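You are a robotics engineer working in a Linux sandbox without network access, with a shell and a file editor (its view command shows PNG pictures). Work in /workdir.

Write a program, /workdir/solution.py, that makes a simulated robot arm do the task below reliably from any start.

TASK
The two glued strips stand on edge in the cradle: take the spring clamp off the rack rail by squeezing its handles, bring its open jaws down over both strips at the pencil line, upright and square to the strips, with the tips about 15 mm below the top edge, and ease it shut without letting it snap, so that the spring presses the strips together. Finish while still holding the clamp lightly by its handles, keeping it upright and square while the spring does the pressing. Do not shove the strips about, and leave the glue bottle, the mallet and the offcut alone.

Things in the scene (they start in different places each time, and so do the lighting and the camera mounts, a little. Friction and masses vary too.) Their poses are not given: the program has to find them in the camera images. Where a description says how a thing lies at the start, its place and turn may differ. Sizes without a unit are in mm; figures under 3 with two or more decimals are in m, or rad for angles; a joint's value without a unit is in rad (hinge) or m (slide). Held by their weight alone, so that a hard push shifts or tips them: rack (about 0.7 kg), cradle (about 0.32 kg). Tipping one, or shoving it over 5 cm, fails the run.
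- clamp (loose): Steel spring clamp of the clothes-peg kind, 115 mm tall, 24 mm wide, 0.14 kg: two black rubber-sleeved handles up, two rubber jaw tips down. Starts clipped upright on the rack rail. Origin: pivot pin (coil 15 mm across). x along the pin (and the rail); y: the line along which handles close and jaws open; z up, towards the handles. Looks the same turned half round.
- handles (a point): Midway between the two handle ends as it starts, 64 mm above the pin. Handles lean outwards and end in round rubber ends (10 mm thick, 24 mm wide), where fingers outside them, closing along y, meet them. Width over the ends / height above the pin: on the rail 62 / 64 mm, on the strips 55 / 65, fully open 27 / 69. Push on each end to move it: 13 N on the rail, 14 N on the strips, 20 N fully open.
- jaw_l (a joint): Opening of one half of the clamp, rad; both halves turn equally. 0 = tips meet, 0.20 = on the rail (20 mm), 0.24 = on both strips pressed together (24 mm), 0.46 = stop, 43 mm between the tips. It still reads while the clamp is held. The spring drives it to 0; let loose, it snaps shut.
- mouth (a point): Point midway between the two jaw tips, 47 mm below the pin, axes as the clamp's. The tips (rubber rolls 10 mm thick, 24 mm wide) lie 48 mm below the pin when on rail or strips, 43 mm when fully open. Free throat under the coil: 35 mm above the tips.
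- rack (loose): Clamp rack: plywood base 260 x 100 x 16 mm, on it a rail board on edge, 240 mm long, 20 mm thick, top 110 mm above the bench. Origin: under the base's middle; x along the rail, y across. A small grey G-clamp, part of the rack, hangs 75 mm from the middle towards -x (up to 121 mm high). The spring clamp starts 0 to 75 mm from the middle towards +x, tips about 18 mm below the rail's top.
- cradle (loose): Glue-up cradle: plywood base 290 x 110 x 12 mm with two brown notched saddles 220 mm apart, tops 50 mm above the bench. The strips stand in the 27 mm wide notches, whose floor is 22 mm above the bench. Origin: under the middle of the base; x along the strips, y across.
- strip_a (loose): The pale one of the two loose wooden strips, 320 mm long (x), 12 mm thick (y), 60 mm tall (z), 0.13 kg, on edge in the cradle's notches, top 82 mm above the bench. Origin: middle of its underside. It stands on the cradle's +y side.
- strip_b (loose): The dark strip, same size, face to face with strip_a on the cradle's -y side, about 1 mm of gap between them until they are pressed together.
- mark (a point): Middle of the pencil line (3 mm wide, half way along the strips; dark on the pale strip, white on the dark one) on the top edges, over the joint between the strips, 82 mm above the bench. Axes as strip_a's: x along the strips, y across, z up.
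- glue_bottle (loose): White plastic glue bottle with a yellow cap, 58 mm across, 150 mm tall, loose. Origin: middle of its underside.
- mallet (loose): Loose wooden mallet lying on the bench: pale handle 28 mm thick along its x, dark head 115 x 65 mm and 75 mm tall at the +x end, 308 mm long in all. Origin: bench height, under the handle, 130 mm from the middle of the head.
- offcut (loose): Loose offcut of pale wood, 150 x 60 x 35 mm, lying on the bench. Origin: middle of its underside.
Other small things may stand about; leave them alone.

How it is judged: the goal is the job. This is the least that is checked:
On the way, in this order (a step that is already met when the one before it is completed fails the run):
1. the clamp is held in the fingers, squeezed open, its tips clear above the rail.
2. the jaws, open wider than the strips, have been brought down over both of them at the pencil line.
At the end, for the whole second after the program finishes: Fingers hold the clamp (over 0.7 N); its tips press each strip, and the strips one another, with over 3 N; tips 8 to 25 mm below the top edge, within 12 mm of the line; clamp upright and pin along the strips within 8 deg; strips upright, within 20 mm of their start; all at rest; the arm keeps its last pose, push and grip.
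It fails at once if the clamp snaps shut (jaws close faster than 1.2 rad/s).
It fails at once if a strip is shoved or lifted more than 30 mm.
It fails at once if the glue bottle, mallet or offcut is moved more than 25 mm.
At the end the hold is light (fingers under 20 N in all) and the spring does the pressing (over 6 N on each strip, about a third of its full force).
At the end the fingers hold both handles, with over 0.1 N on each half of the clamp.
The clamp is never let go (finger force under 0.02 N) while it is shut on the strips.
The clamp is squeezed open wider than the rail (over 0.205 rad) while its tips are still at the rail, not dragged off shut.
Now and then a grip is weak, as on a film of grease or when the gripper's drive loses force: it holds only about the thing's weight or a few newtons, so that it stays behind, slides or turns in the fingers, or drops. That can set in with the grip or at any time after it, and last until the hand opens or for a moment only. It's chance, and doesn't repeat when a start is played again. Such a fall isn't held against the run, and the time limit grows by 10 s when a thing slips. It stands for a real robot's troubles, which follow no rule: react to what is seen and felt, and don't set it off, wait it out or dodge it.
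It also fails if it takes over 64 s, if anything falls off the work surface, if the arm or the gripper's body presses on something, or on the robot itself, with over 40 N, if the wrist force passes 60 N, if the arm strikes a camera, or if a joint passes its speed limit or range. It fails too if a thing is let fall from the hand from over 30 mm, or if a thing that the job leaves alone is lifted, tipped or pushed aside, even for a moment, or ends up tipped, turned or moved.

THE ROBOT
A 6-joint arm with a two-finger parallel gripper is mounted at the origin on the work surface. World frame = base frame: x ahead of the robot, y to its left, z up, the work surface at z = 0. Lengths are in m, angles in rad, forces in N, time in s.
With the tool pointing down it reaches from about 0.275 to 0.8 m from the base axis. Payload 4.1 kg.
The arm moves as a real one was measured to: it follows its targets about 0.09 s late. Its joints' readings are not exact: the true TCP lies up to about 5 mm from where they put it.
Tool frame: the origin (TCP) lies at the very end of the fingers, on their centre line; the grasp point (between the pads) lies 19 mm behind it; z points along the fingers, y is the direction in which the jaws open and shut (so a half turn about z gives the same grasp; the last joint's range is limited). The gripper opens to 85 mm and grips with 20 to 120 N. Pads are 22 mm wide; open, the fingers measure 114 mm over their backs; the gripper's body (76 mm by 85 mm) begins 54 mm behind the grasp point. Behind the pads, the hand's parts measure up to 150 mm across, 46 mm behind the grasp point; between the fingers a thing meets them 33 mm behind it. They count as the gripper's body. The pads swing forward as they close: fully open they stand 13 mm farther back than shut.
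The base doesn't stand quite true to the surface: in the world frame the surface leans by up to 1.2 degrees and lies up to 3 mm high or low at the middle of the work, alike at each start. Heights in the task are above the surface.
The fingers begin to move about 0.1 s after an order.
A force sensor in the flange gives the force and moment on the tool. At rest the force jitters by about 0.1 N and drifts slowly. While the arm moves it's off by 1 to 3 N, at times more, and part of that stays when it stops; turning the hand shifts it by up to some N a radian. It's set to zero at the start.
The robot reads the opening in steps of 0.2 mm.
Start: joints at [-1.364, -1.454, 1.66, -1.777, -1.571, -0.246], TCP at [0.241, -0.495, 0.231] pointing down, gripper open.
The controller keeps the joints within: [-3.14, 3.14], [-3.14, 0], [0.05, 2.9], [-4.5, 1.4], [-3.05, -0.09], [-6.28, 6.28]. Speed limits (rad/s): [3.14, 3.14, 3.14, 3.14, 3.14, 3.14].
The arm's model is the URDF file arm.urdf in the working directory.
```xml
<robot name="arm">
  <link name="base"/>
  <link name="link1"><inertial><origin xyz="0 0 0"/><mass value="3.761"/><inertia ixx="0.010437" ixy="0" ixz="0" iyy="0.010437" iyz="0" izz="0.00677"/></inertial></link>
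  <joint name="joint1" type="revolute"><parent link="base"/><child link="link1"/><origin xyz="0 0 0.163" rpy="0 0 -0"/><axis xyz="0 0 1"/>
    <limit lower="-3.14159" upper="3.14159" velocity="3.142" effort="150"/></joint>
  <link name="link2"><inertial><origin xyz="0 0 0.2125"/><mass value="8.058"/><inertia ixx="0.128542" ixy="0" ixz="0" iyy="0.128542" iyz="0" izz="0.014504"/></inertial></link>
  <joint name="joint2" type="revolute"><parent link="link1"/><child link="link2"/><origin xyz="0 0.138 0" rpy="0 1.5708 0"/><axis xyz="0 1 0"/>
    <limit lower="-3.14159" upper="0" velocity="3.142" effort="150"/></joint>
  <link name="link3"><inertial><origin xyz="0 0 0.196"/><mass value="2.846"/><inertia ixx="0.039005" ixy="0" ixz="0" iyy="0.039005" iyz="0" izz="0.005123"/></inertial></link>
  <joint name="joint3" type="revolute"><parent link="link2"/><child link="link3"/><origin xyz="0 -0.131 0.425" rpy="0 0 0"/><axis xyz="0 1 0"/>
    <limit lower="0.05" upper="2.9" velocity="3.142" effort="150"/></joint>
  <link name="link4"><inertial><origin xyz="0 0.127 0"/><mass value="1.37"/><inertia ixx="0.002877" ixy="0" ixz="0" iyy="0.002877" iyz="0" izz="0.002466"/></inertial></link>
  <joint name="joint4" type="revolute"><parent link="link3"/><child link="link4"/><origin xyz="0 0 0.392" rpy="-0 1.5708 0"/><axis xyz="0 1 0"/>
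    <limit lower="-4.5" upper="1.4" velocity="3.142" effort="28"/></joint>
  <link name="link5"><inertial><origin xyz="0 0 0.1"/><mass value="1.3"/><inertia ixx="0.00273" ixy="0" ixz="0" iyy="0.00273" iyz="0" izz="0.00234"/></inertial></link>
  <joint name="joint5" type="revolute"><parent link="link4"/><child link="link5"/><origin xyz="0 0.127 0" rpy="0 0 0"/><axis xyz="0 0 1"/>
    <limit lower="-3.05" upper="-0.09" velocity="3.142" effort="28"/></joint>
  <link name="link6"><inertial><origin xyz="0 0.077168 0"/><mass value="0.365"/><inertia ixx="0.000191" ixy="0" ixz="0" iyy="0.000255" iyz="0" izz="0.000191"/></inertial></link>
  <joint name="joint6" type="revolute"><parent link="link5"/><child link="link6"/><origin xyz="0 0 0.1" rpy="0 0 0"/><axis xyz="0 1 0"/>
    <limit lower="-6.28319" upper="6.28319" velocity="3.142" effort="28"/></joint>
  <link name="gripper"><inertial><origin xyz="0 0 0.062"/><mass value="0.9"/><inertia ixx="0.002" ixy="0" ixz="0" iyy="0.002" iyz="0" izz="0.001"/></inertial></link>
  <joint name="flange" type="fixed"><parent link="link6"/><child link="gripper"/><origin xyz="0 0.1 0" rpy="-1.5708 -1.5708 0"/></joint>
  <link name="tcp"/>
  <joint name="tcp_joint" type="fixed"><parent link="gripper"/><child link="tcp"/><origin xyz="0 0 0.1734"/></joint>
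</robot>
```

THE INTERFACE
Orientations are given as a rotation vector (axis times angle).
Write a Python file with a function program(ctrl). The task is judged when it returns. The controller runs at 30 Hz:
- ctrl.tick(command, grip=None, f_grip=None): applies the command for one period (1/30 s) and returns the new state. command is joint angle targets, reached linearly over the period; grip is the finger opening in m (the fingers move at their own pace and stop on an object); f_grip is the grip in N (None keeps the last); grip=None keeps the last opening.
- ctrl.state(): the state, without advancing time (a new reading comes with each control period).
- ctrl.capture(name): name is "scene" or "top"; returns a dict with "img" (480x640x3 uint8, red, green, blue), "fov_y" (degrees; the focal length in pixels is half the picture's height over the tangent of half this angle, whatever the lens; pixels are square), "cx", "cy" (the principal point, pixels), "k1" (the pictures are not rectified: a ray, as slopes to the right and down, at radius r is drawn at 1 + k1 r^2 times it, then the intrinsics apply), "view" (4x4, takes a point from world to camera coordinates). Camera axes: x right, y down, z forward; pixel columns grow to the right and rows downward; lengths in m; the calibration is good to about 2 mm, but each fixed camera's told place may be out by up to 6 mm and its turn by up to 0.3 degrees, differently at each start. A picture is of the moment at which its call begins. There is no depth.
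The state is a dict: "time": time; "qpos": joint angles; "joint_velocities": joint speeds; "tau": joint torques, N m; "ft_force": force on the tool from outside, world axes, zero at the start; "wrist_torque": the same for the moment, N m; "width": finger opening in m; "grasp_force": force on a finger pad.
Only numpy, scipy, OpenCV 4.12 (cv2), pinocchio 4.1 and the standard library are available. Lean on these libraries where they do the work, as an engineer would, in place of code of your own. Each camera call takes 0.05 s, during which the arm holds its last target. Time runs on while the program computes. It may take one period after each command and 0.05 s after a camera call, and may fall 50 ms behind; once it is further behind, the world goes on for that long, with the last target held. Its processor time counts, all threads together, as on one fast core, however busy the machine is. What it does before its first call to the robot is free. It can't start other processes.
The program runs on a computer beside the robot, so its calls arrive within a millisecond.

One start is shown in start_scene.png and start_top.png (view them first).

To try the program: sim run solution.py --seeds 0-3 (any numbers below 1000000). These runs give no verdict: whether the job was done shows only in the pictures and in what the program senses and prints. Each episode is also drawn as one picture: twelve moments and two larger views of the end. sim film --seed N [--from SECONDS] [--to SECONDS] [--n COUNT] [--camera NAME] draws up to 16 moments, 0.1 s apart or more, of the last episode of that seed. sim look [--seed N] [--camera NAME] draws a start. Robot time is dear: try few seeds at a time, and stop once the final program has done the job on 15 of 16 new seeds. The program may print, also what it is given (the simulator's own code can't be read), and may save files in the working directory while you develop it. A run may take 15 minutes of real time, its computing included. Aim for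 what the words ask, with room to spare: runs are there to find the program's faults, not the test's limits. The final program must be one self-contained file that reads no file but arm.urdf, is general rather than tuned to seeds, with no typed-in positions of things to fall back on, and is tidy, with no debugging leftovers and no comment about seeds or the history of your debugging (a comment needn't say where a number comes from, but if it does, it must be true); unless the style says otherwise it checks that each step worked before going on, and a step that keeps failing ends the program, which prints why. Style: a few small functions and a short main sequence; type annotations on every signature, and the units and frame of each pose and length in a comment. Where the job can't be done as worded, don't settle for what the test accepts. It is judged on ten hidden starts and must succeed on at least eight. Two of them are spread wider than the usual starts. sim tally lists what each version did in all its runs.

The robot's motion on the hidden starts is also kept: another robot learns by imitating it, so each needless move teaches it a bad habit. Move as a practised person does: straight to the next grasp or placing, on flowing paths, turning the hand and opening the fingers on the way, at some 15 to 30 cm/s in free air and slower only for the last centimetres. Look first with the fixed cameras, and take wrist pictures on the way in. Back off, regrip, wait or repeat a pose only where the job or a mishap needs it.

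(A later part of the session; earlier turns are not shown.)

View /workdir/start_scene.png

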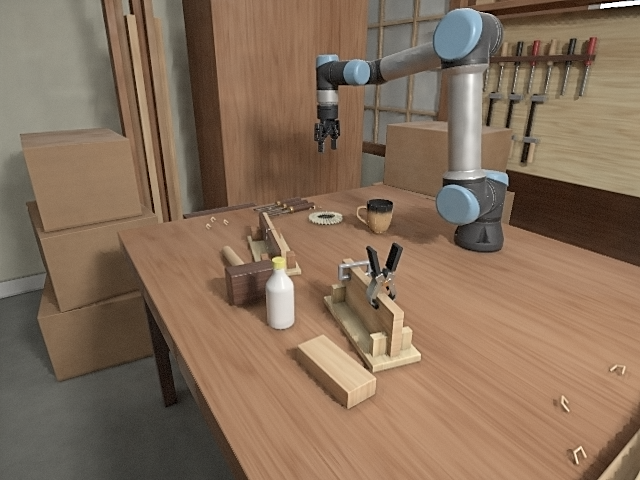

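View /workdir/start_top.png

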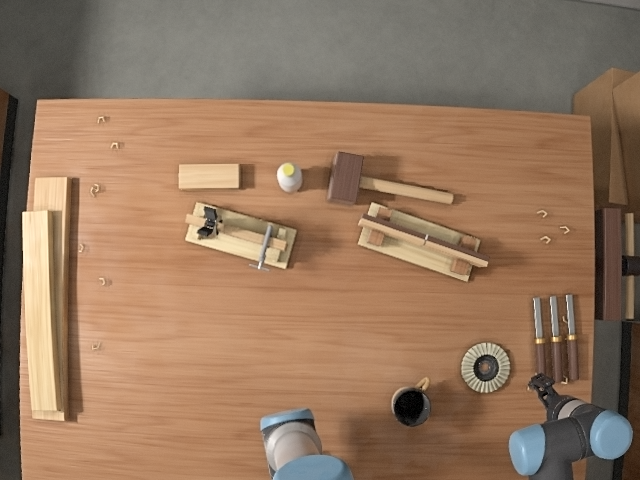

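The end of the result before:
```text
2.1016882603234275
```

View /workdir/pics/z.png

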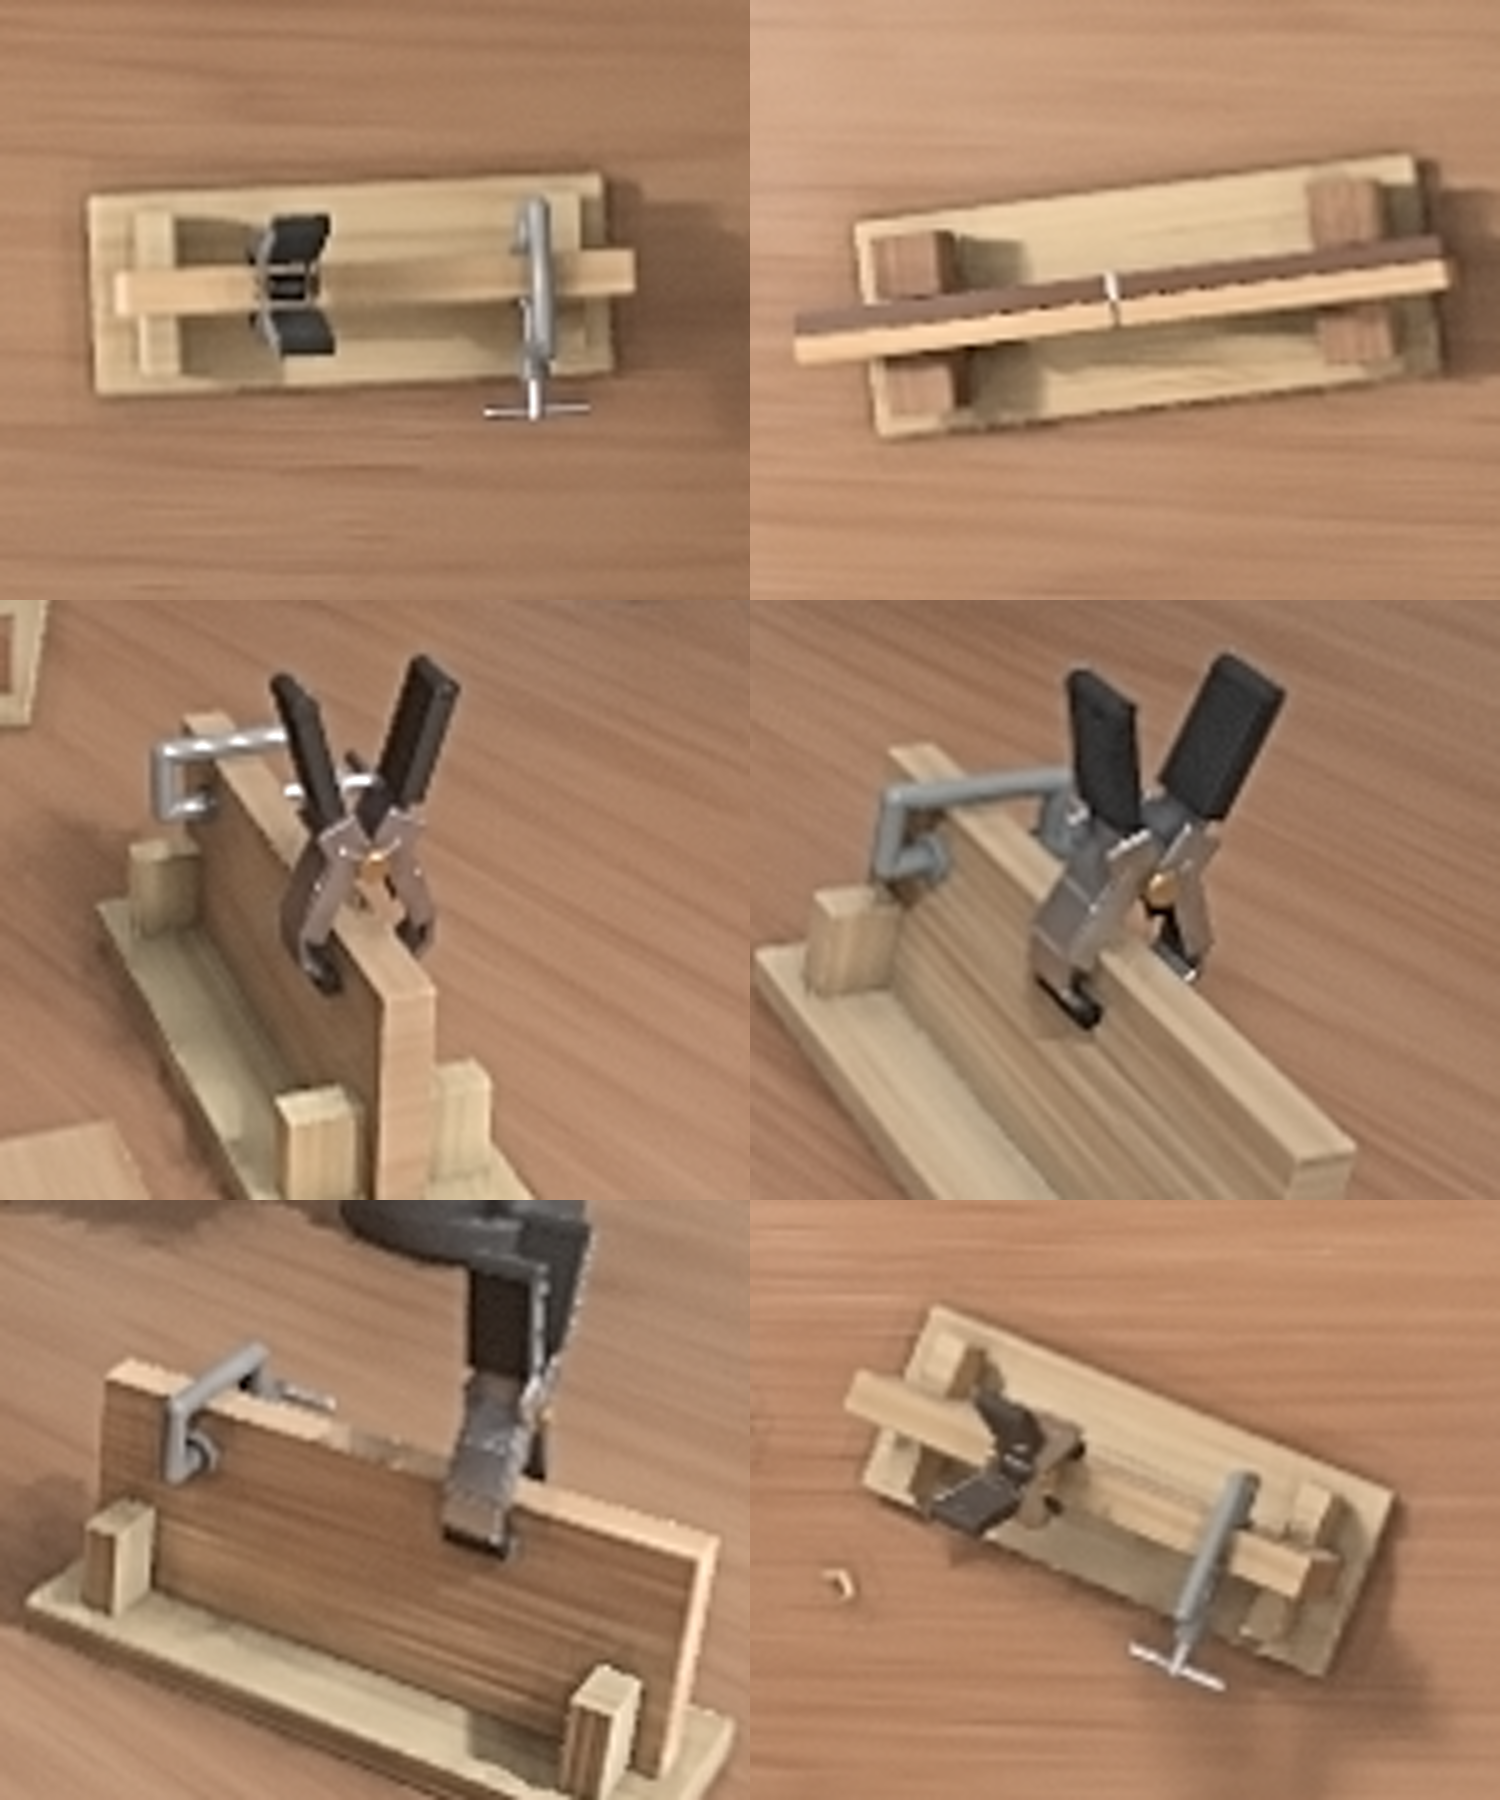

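```bash
cd /workdir; cat > p0.py <<'E'
import pickle,cv2,numpy as np
D=[pickle.load(open(f'data/s{i}.pkl','rb')) for i in range(16)]
def project(c,P):
    V=np.asarray(c['view']); p=P@V[:3,:3].T+V[:3,3]; s=p[...,:2]/p[...,2:]
    f=240/np.tan(np.radians(c['fov_y'])/2)
    return f*s*(1+c['k1']*(s**2).sum(-1,keepdims=True))+[c['cx'],c['cy']]
def ortho(c,z,img):
    X,Y=np.meshgrid(np.arange(.9,.15,-.003),np.arange(.65,-.65,-.003),indexing='ij')
    uv=project(c,np.dstack([X,Y,X*0+z])).astype(np.float32)
    return cv2.remap(img,uv,None,cv2.INTER_LINEAR)
def m(ims,n): return np.vstack([np.hstack(ims[i:i+n]) for i in range(0,len(ims),n)])
if __name__=='__main__':
    o=[]
    for d in D:
        h=cv2.cvtColor(d['top']['img'].astype(np.float32)/255,cv2.COLOR_RGB2HSV)[...,0]
        h=ortho(d['top'],.014,h); print(np.median(h))
        o.append(np.clip((h-np.median(h))*10+40,0,255).astype(np.uint8))
    cv2.imwrite('pics/z.png',m(o,4))
E
python3 p0.py
```

View /workdir/pics/z.png

```text
24.097755
23.092283
25.27061
25.091969
23.999992
25.218277
26.050064
22.865873
24.652004
24.80439
23.049095
25.979376
24.20919
24.087563
23.814669
24.219755
```

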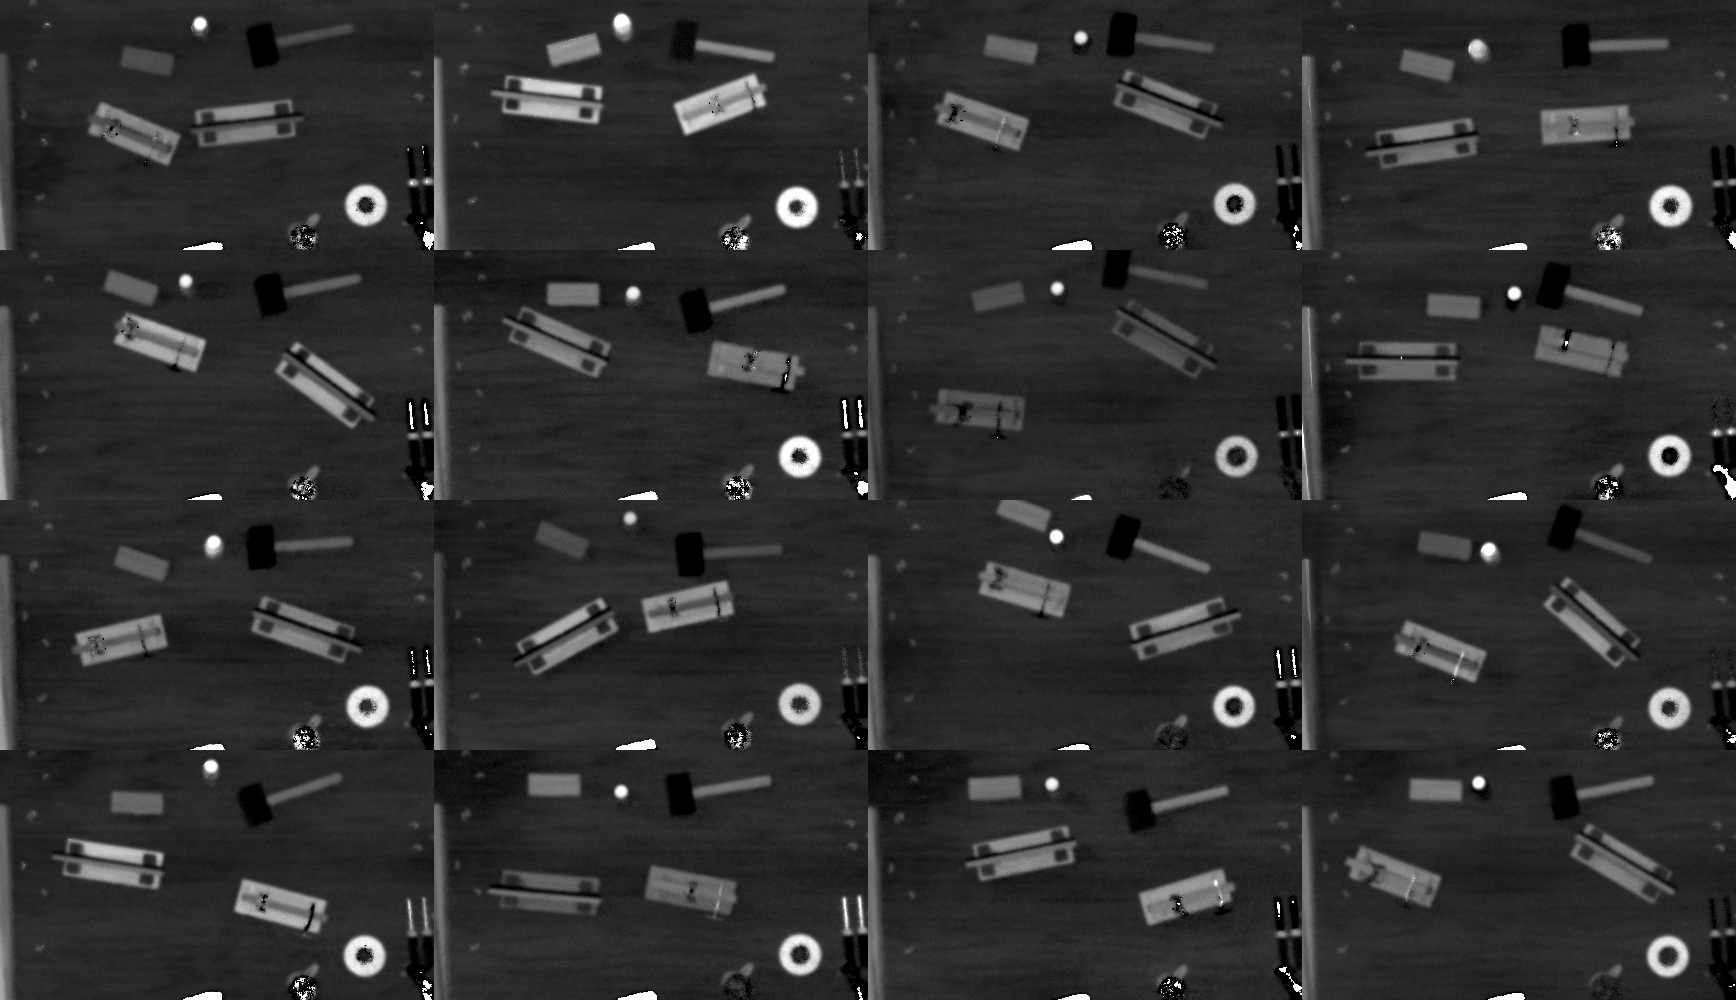

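```bash
cd /workdir; cat > vis.py <<'E'
import cv2
import numpy as np
from scipy.optimize import least_squares
from scipy.spatial.transform import Rotation

Array = np.ndarray

def boxes(*rows):
    return np.array(rows, float).reshape(-1, 3, 2) / 1000

RACK = boxes((-130, 130, -50, 50, 0, 16), (-120, 120, -10, 10, 16, 110),
             *[(x - 10, x + 10, y - 15, y + 15, 16, 52) for x in (-105, 105) for y in (-25, 25)])
CRADLE = boxes((-145, 145, -55, 55, 0, 12), (-160, 160, -12.5, 0, 22, 82), (-160, 160, 0, 12.5, 22, 82),
               *[(x - 16, x + 16, y - 16, y + 16, 12, 50) for x in (-110, 110) for y in (-29.5, 29.5)])

def pose(xyz, rotvec=(0, 0, 0)):
    T = np.eye(4)
    T[:3, :3], T[:3, 3] = cv2.Rodrigues(np.array(rotvec, float))[0], xyz
    return T

def apply(T, pts):
    return pts @ T[:3, :3].T + T[:3, 3]

def project(cam, pts):
    p = apply(np.asarray(cam["view"]), pts)
    s = p[..., :2] / p[..., 2:]
    f = cam["img"].shape[0] / 2 / np.tan(np.radians(cam["fov_y"]) / 2)
    return f * s * (1 + cam["k1"] * (s * s).sum(-1, keepdims=True)) + (cam["cx"], cam["cy"])

def sample(img, uv):
    return cv2.remap(img, uv.astype(np.float32), None, cv2.INTER_LINEAR, borderMode=cv2.BORDER_REPLICATE)

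def coarse(top):
    step = 0.005
    xs, ys = np.arange(0.1, 0.95, step), np.arange(-0.7, 0.7, step)
    X, Y = np.meshgrid(xs, ys, indexing="ij")
    hue = cv2.cvtColor(cv2.GaussianBlur(top["img"].astype(np.float32), (0, 0), 0.8), cv2.COLOR_RGB2HSV)[..., 0]
    hue = (hue + 180) % 360
    low, high = (sample(hue, project(top, np.dstack([X, Y, np.full_like(X, z)]))) for z in (0.014, 0.082))
    bench = np.median(low)
    yellow = np.clip((low - bench) / 4, 0, 1).astype(np.float32)
    tint = np.clip((high - bench) / 4, -1, 1).astype(np.float32)
    U, V = np.mgrid[-36:37, -36:37] * step
    def patch(yaw, hx, hy, y0=0.0):
        u, v = U * np.cos(yaw) + V * np.sin(yaw), V * np.cos(yaw) - U * np.sin(yaw)
        return np.clip(0.5 + np.minimum(hx - abs(u), hy - abs(v - y0)) / step, 0, 1)
    def contrast(img, a, b):
        return cv2.filter2D(img, -1, (a / a.sum() - b / b.sum()).astype(np.float32))
    def base(yaw, hx, hy):
        return contrast(yellow, patch(yaw, hx, hy) - patch(yaw, hx - .012, hy - .012), patch(yaw, hx + .012, hy + .012) - patch(yaw, hx, hy))
    yaws = np.radians(np.arange(0, 180, 3))
    stripe = np.array([contrast(tint, patch(a, .16, .006, .007), patch(a, .16, .006, -.007)) for a in yaws])
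    sc = np.array([base(a, .145, .055) for a in yaws]) + abs(stripe) / 2
    k, i, j = np.unravel_index(sc.argmax(), sc.shape)
    cradle = np.array([xs[i], ys[j], yaws[k] + np.pi * (stripe[k, i, j] < 0)])
    sr = np.array([base(a, .13, .05) for a in yaws]) * (np.hypot(X - xs[i], Y - ys[j]) > .1)
    k, i, j = np.unravel_index(sr.argmax(), sr.shape)
    rack = np.array([xs[i], ys[j], yaws[k]])
    def second(s,p): return (s*(np.hypot(X-p[0],Y-p[1])>.1)).max()
    print('coarse %.2f/%.2f %.2f/%.2f'%(sc.max(),second(sc,cradle),sr.max(),second(sr,rack)),end=' ')
    return rack, cradle
E
cat > t1.py <<'E'
from vis import *
from p0 import D,m
import time,pickle
cv2.setNumThreads(1)
R=[]
for d in D:
    t=time.process_time(); r,c=coarse(d['top']); print(r.round(3),c.round(3),round(time.process_time()-t,2)); R.append((r,c))
pickle.dump(R,open('data/coarse.pk','wb'))
def ortho(d,p,z):
    X,Y=np.meshgrid(np.arange(-.18,.18,.0005),np.arange(-.08,.08,.0005))
    return sample(d['top']['img'].astype(np.float32),project(d['top'],apply(pose((p[0],p[1],0),(0,0,p[2])),np.dstack([X,Y,X*0+z]))))
o=[np.mean([ortho(d,r[k],z) for d,r in zip(D,R)],0)[...,::-1] for k,z in((0,.016),(1,.012),(0,.05),(1,.05),(0,.11),(1,.082))]
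cv2.imwrite('pics/z.png',m(o,2))
E
python3 t1.py
```

View /workdir/pics/z.png

```text
coarse 0.97/0.66 0.62/0.29 [0.5   0.25  1.152] [ 0.53  -0.085  1.676] 0.39
coarse 0.66/0.61 0.42/0.34 [0.59  0.275 1.466] [ 0.59  -0.21   5.079] 0.36
coarse 1.12/0.72 0.62/0.34 [0.535 0.305 1.257] [ 0.585 -0.24   1.204] 0.36
coarse 1.07/0.67 0.52/0.34 [ 0.525 -0.195  1.676] [0.47  0.28  1.728] 0.37
coarse 0.94/0.61 0.51/0.33 [0.625 0.17  1.257] [ 0.495 -0.32   0.942] 0.36
coarse 1.02/0.61 0.56/0.34 [ 0.555 -0.305  1.414] [0.625 0.275 1.152] 0.37
coarse 0.95/0.59 0.63/0.35 [0.42  0.315 1.466] [ 0.635 -0.23   1.047] 0.38
coarse 1.05/0.71 0.58/0.36 [ 0.6   -0.185  1.361] [0.57  0.335 1.571] 0.39
coarse 1.13/0.71 0.63/0.34 [0.48  0.285 1.78 ] [ 0.51  -0.26   1.257] 0.37
coarse 1.01/0.66 0.50/0.31 [ 0.58  -0.11   1.833] [0.49  0.25  2.042] 0.38
coarse 1.02/0.62 0.54/0.35 [0.635 0.18  1.309] [ 0.515 -0.285  1.885] 0.38
coarse 0.90/0.66 0.62/0.36 [0.445 0.235 1.204] [ 0.535 -0.215  0.838] 0.39
coarse 0.86/0.66 0.50/0.40 [ 0.435 -0.185  1.309] [0.56  0.315 1.414] 0.37
coarse 1.11/0.73 0.68/0.41 [ 0.48  -0.12   1.361] [0.475 0.305 1.466] 0.37
coarse 0.92/0.66 0.57/0.36 [ 0.46  -0.295  1.885] [0.59  0.185 1.78 ] 0.38
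coarse 0.97/0.63 0.64/0.35 [0.52  0.37  1.204] [ 0.56  -0.305  1.047] 0.37
[ WARN:0@7.591] global loadsave.cpp:1063 imwrite_ Unsupported depth image for selected encoder is fallbacked to CV_8U.
```

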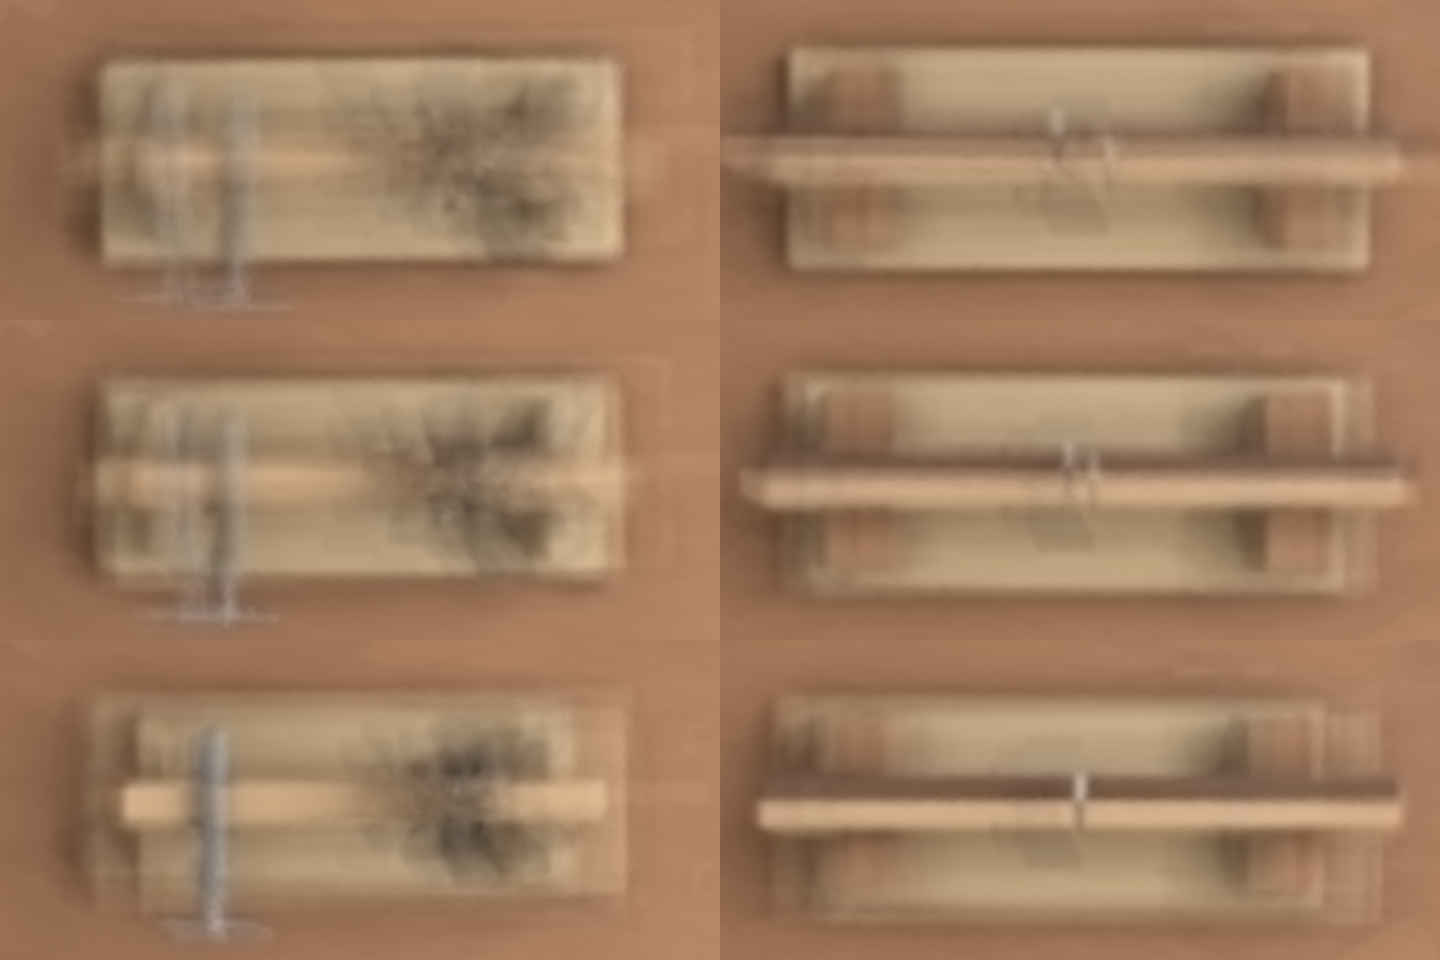

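```bash
cd /workdir; cat > vis.py <<'E'
import cv2
import numpy as np
from scipy.optimize import least_squares

Array = np.ndarray

# Boxes as [x, y, z][low, high] in m, each in its own thing's frame.
RACK = np.array([(-130, 130, -50, 50, 0, 16), (-120, 120, -10, 10, 16, 110)]
                + [(x - 9, x + 9, y - 15, y + 15, 16, 52) for x in (-102, 102) for y in (-25, 25)]
                ).reshape(-1, 3, 2) / 1000
CRADLE = np.array([(-145, 145, -55, 55, 0, 12), (-160, 160, -12.5, 0, 22, 82), (-160, 160, 0, 12.5, 22, 82)]
                  + [(x - 17, x + 17, y - 16, y + 16, 12, 50) for x in (-110, 110) for y in (-29, 29)]
                  ).reshape(-1, 3, 2) / 1000
class Failure(Exception): pass

def pose(xyz, rotvec=(0, 0, 0)):
    T = np.eye(4)
    T[:3, :3], T[:3, 3] = cv2.Rodrigues(np.array(rotvec, float))[0], xyz
    return T

def apply(T, pts):
    return pts @ T[:3, :3].T + T[:3, 3]

def project(cam, pts):
    p = apply(np.asarray(cam["view"]), pts)
    s = p[..., :2] / p[..., 2:]
    f = cam["img"].shape[0] / 2 / np.tan(np.radians(cam["fov_y"]) / 2)
    return f * s * (1 + cam["k1"] * (s * s).sum(-1, keepdims=True)) + (cam["cx"], cam["cy"])

def sample(img, uv):
    return cv2.remap(img, uv.astype(np.float32), None, cv2.INTER_LINEAR, borderMode=cv2.BORDER_REPLICATE)

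def coarse(top):
    step = 0.005
    X, Y = np.mgrid[0.15:0.9:step, -0.65:0.65:step]
    U, V = np.mgrid[-35:36, -35:36] * step
    hue = cv2.cvtColor(cv2.GaussianBlur(top["img"].astype(np.float32), (0, 0), 0.8), cv2.COLOR_RGB2HSV)[..., 0]
    low, high = (sample((hue + 180) % 360, project(top, np.dstack([X, Y, np.full_like(X, z)]))) for z in (0.014, 0.082))
    bench = np.median(low)
    plywood = np.median(low[(low > bench + 3) & (low < bench + 30)])
    low, high = (np.clip((im - bench) / (plywood - bench), floor, 1) for im, floor in ((low, 0), (high, -1)))
    def patch(yaw, hx, hy, y0=0.0):
        u, v = U * np.cos(yaw) + V * np.sin(yaw), V * np.cos(yaw) - U * np.sin(yaw)
        return np.clip(0.5 + np.minimum(hx - abs(u), hy - abs(v - y0)) / step, 0, 1)
    def contrast(img, a, b):
        return cv2.filter2D(img, -1, (a / a.sum() - b / b.sum()).astype(np.float32))
    def base(yaw, hx, hy):
        inner, edge, outer = (patch(yaw, hx + d, hy + d) for d in (-.012, 0, .012))
        return contrast(low, edge - inner, outer - edge)
    yaws = np.radians(np.arange(0, 180, 3))
    stripe = np.array([contrast(high, patch(a, .16, .006, .007), patch(a, .16, .006, -.007)) for a in yaws])
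    sc = np.array([base(a, .145, .055) for a in yaws]) + abs(stripe) / 3
    k, i, j = np.unravel_index(sc.argmax(), sc.shape)
    cradle = np.array([X[i,j], Y[i,j], yaws[k] + np.pi * (stripe[k, i, j] < 0)])
    sr = np.array([base(a, .13, .05) for a in yaws]) * (np.hypot(X - cradle[0], Y - cradle[1]) > .1)
    k, i, j = np.unravel_index(sr.argmax(), sr.shape)
    rack = np.array([X[i,j], Y[i,j], yaws[k]])
    def second(s,p): return (s*(np.hypot(X-p[0],Y-p[1])>.1)).max()
    print('coarse %.1f %.2f/%.2f %.2f/%.2f'%(plywood-bench,sc.max(),second(sc,cradle),sr.max(),second(sr,rack)),end=' ')
    return rack, cradle

def visible_edges(boxes, eye):
    """Points on the top and upright edges of the boxes that can be seen from eye, and their edge directions."""
    pts, dirs = [], []
    for (x0, x1), (y0, y1), (z0, z1) in boxes:
        ring = np.array([(x0, y0, z1), (x1, y0, z1), (x1, y1, z1), (x0, y1, z1)])
        for a, b in [*zip(ring, np.roll(ring, 1, 0)), *zip(ring, ring - (0, 0, z1 - z0))]:
            length = np.linalg.norm(b - a)
            n = int(np.clip(length / 0.005, 2, 24))
            pts.append(a + np.outer((np.arange(n) + 0.5) / n, b - a))
            dirs.append(np.tile((b - a) / length, (n, 1)))
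    pts, dirs = np.vstack(pts), np.vstack(dirs)
    t = (boxes + (3e-4, -3e-4) - pts[:, None, :, None]) / (eye - pts)[:, None, :, None]
    hidden = (np.maximum(t.min(3).max(2), 0) < t.max(3).min(2)).any(1)
    return pts[~hidden], dirs[~hidden]

REACH = np.arange(-14, 14.1, .25)
def edge_profiles(cam, boxes, T):
    pts, dirs = visible_edges(boxes, np.linalg.inv(cam["view"] @ T)[:3, 3])
    uv = project(cam, apply(T, pts))
    along = project(cam, apply(T, pts + 0.01 * dirs)) - uv
    size = np.linalg.norm(along, axis=1, keepdims=True)
    ok = size[:, 0] > 1.5
    pts, uv, normal = pts[ok], uv[ok], (along / size)[ok, ::-1] * (1, -1)
    line = uv[:, None] + REACH[:, None] * normal[:, None]
    a, b = (np.log(sample(cam["img"].astype(np.float32), line + d * normal[:, None]) + 20) for d in (-.7, .7))
    light = (a - b).mean(2, keepdims=True)
    return pts, uv, normal, np.linalg.norm(light + 6 * (a - b - light), axis=2)

def match_edges(cam, boxes, T, slide, window):
    pts, uv, normal, strength = edge_profiles(cam, boxes, T)
    shifts = np.mgrid[-slide:slide + .1:.5, -slide:slide + .1:.5].reshape(2, -1).T
    index = np.rint((shifts @ normal.T - REACH[0]) * 4).astype(int)
    shift = shifts[np.sqrt(strength)[np.arange(len(pts)), index].sum(1).argmax()]
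    near = strength * np.exp(-0.5 * ((REACH - (normal @ shift)[:, None]) / window) ** 2)
    found = uv + normal * REACH[near.argmax(1)][:, None]
    return pts, found, normal * np.clip(near.max(1) / 0.4, 0, 1)[:, None]

def fit(cams, rack, cradle):
    sigma = np.array([1] * 6 + [.003, .012, .012] + ([.003] * 3 + [.0025] * 3) * 2)
    start = np.r_[rack, cradle, np.zeros(15)]
    mid = np.r_[(rack[:2] + cradle[:2]) / 2, 0]
    mid = np.array([.5,0,0])
    def unpack(p):
        bench = pose(mid + (0, 0, p[6]), (p[7], p[8], 0)) @ pose(-mid)
        things = [bench @ pose((x, y, 0), (0, 0, yaw)) for x, y, yaw in (p[:3], p[3:6])]
        return things, [{**c, "view": pose(e[:3], e[3:]) @ c["view"]} for c, e in zip(cams, p[9:].reshape(2, 6))]
    def misfit(p):
        things, views = unpack(p)
        pairs = [(c, T) for c in views for T in things]
        return np.concatenate([((project(c, apply(T, pts)) - uv) * n).sum(1) for (c, T), (pts, uv, n) in zip(pairs, matches)])
    p = start
    for slide, window in ((9, 2), (2, 1.5), (0, 1.5), (0, 1.5)):
        things, views = unpack(p)
        matches = [match_edges(c, b, T, slide, window) for c in views for b, T in zip((RACK, CRADLE), things)]
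        r = least_squares(lambda p: np.r_[np.arcsinh(misfit(p) / .4) * .4, (p - start) / sigma], p, method='lm', ftol=1e-3, x_scale=.003)
        p = r.x
    print('inl %.2f'%np.mean(abs(misfit(p))<.5), [round(np.linalg.norm(m[2],axis=1).mean(),2) for m in matches],end=' ')
    return *unpack(p), p

def find_clamp(cam, rack):
    xs = np.arange(-0.11, 0.11, 0.0005)
    sleeve = np.linspace((0.016, 0.177), (0.026, 0.207), 8)
    yz = np.vstack([sleeve, sleeve * (-1, 1)])
    pts = np.array([[(x, y, z) for y, z in yz] for x in xs])
    red = sample(cam["img"][..., 0].astype(np.float32), project(cam, apply(rack, pts))).mean(1)
    dark = np.convolve(np.median(red) - red, np.ones(49) / 49, "same")
    return xs[dark.argmax()], dark.max() / np.median(red)
E
cat > t2.py <<'E'
from vis import *
from p0 import D,m
import time,pickle
cv2.setNumThreads(1); np.set_printoptions(suppress=True,linewidth=200,legacy='1.25')
o=[];P=[];A=[]
for d in D:
    t=time.process_time(); r,c=coarse(d['top']); th,vs,p=fit([d['top'],d['scene']],r,c); s,q=find_clamp(vs[0],th[0])
    print(round(time.process_time()-t,2),round(s,4),round(q,2)); print('    ',(p[6:]*1000).round(1)); P.append(p); A.append((th,vs,s))
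    for v in vs:
        for b,T in zip((RACK,CRADLE),th):
            pts,_=visible_edges(b,np.linalg.inv(v['view']@T)[:3,3])
            if b is RACK: pts=np.vstack([pts,[(s+x,y,.204) for x in(-.012,0,.012) for y in(-.026,.026)],[(s+.013,0,.14)]])
            uv=project(v,apply(T,pts)); lo,hi=uv.min(0),uv.max(0); k=min(440/(hi-lo)[0],330/(hi-lo)[1])*.92; off=np.array([220,165])-k*(lo+hi)/2
            im=cv2.warpAffine(v['img'][...,::-1],np.array([[k,0,off[0]],[0,k,off[1]]]),(440,330),flags=cv2.INTER_CUBIC)
            for u in uv*k+off: cv2.circle(im,tuple(np.rint(u).astype(int).tolist()),1,(0,255,0),-1)
            o.append(im)
pickle.dump(A,open('data/fit.pk','wb'))
print((np.mean(P,0)[6:]*1000).round(1),(np.std(P,0)[6:]*1000).round(1),sep='\n')
for i in range(4): cv2.imwrite(f'pics/z{i}.png',m(o[16*i:16*i+16],4))
E
OMP_NUM_THREADS=1 OPENBLAS_NUM_THREADS=1 python3 t2.py
```

View /workdir/pics/z1.png

```text
coarse 6.4 0.75/0.58 0.66/0.31 inl 0.81 [0.88, 0.93, 0.86, 0.96] 0.57 0.039 0.63
     [ 2.7 -3.4 -6.4 -0.6 -1.5 -1.1  1.9  0.3 -0.8  0.9 -1.9  0.5  0.9  1.5 -0.4]
coarse 10.2 0.69/0.58 0.64/0.30 inl 0.81 [0.86, 0.96, 0.84, 0.91] 0.51 0.0315 0.65
     [ -1.4  -7.9 -11.8  -2.2   1.8  -2.3  -1.1  -2.7  -0.6  -2.9   2.9   2.   -1.   -1.4   0.8]
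coarse 6.1 0.81/0.58 0.67/0.33 inl 0.75 [0.91, 0.97, 0.85, 0.79] 0.51 0.048 0.68
     [  0.8  -5.4 -10.9   0.5  -2.1  -4.6   2.2   1.   -0.8   1.8   3.4   2.2  -2.6   1.9   0.2]
coarse 6.6 0.81/0.54 0.61/0.33 inl 0.82 [0.88, 0.94, 0.86, 0.97] 0.52 0.0475 0.56
     [ -0.1 -10.  -12.3   2.    1.   -0.4  -0.3   1.   -0.5   0.4   1.2  -1.9   0.2   0.5   0.8]
coarse 6.2 0.74/0.59 0.61/0.28 inl 0.77 [0.87, 0.91, 0.84, 0.84] 0.51 0.0675 0.67
     [  0.9  -4.7 -12.2  -0.3   0.3   0.3  -0.2   0.3   2.8  -0.4  -1.2  -0.3   0.4  -3.   -0.8]
coarse 7.3 0.80/0.48 0.58/0.28 inl 0.81 [0.89, 0.97, 0.83, 0.85] 0.52 0.036 0.59
     [  1.  -12.4 -10.4   0.7   1.5   1.   -0.6   0.4   2.8  -0.7  -1.4  -2.1   1.9  -3.1  -0.8]
coarse 4.0 0.79/0.49 0.63/0.34 inl 0.79 [0.89, 0.81, 0.87, 0.92] 0.52 0.013 0.6
     [ 1.1 -9.7 -9.2  1.1  2.3 -0.6 -1.9  1.7 -0.8 -1.3  0.3 -2.3 -0.6 -0.1  0.2]
coarse 6.2 0.77/0.51 0.59/0.31 inl 0.81 [0.84, 0.97, 0.81, 0.99] 0.53 0.058 0.58
     [ 0.1 -8.2 -9.3  1.3  0.2 -0.2  0.7  0.8 -2.2  0.6  0.5 -1.   0.4  2.5  0.7]
coarse 6.0 0.85/0.59 0.68/0.35 inl 0.75 [0.88, 0.92, 0.92, 0.86] 0.52 0.04 0.62
     [  0.3 -14.  -11.    0.4   0.7  -1.3  -0.2   0.3  -0.4  -0.4   1.2  -0.4  -0.3  -0.1   0.5]
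coarse 7.1 0.75/0.64 0.63/0.31 inl 0.76 [0.82, 0.94, 0.67, 0.95] 0.56 0.0535 0.6
     [ 0.3 -0.2 -8.2 -0.6 -3.6 -4.7  3.6 -0.9 -3.6  2.4  3.6  3.8 -2.1  4.9  1.3]
coarse 7.2 0.81/0.50 0.60/0.29 inl 0.79 [0.85, 0.94, 0.84, 0.95] 0.52 0.0535 0.55
     [  0.2  -4.9 -11.8   0.7  -0.1  -0.7   0.2   0.5   0.8   0.5   0.7  -0.3  -0.4  -0.6   0.2]
coarse 6.6 0.69/0.56 0.66/0.32 inl 0.77 [0.9, 0.93, 0.85, 0.78] 0.51 0.0375 0.62
     [ 1.2 -7.2 -7.4 -0.9  1.7 -2.1 -1.3 -0.4 -0.3 -2.1  0.8 -0.  -0.6 -1.   0. ]
coarse 7.3 0.79/0.60 0.63/0.31 inl 0.81 [0.86, 0.96, 0.78, 0.91] 0.52 0.0675 0.59
     [ -1.  -12.4  -9.6   0.5   0.3  -0.4   0.8  -1.2   1.    0.    1.5   0.    1.2  -1.1   0.4]
coarse 6.0 0.75/0.50 0.63/0.29 inl 0.83 [0.81, 0.94, 0.89, 0.97] 0.52 0.0085 0.52
     [  0.7  -7.9 -14.4  -0.1  -1.5  -1.3   1.9  -0.7  -1.4   1.1   0.2   1.1   0.6   1.9   1. ]
coarse 7.4 0.80/0.56 0.65/0.35 inl 0.80 [0.86, 0.94, 0.75, 0.91] 0.54 0.0485 0.57
     [ 0.5 -7.5 -8.1 -0.6  0.9 -3.2 -0.3 -0.3 -0.7 -1.3  2.5  1.  -1.5 -0.1  0.2]
coarse 7.1 0.77/0.49 0.63/0.32 inl 0.80 [0.89, 0.95, 0.76, 0.85] 0.51 0.014 0.5
     [ -0.5  -6.2 -10.3  -1.2  -0.6  -2.9   0.6  -0.8  -1.8  -0.5   2.6   2.4  -2.    1.2   0.9]
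[  0.4  -7.6 -10.2   0.1   0.1  -1.5   0.4  -0.   -0.4  -0.1   1.1   0.3  -0.3   0.2   0.3]
[0.9 3.5 2.  1.  1.5 1.6 1.4 1.  1.6 1.3 1.6 1.7 1.2 2.  0.6]
```

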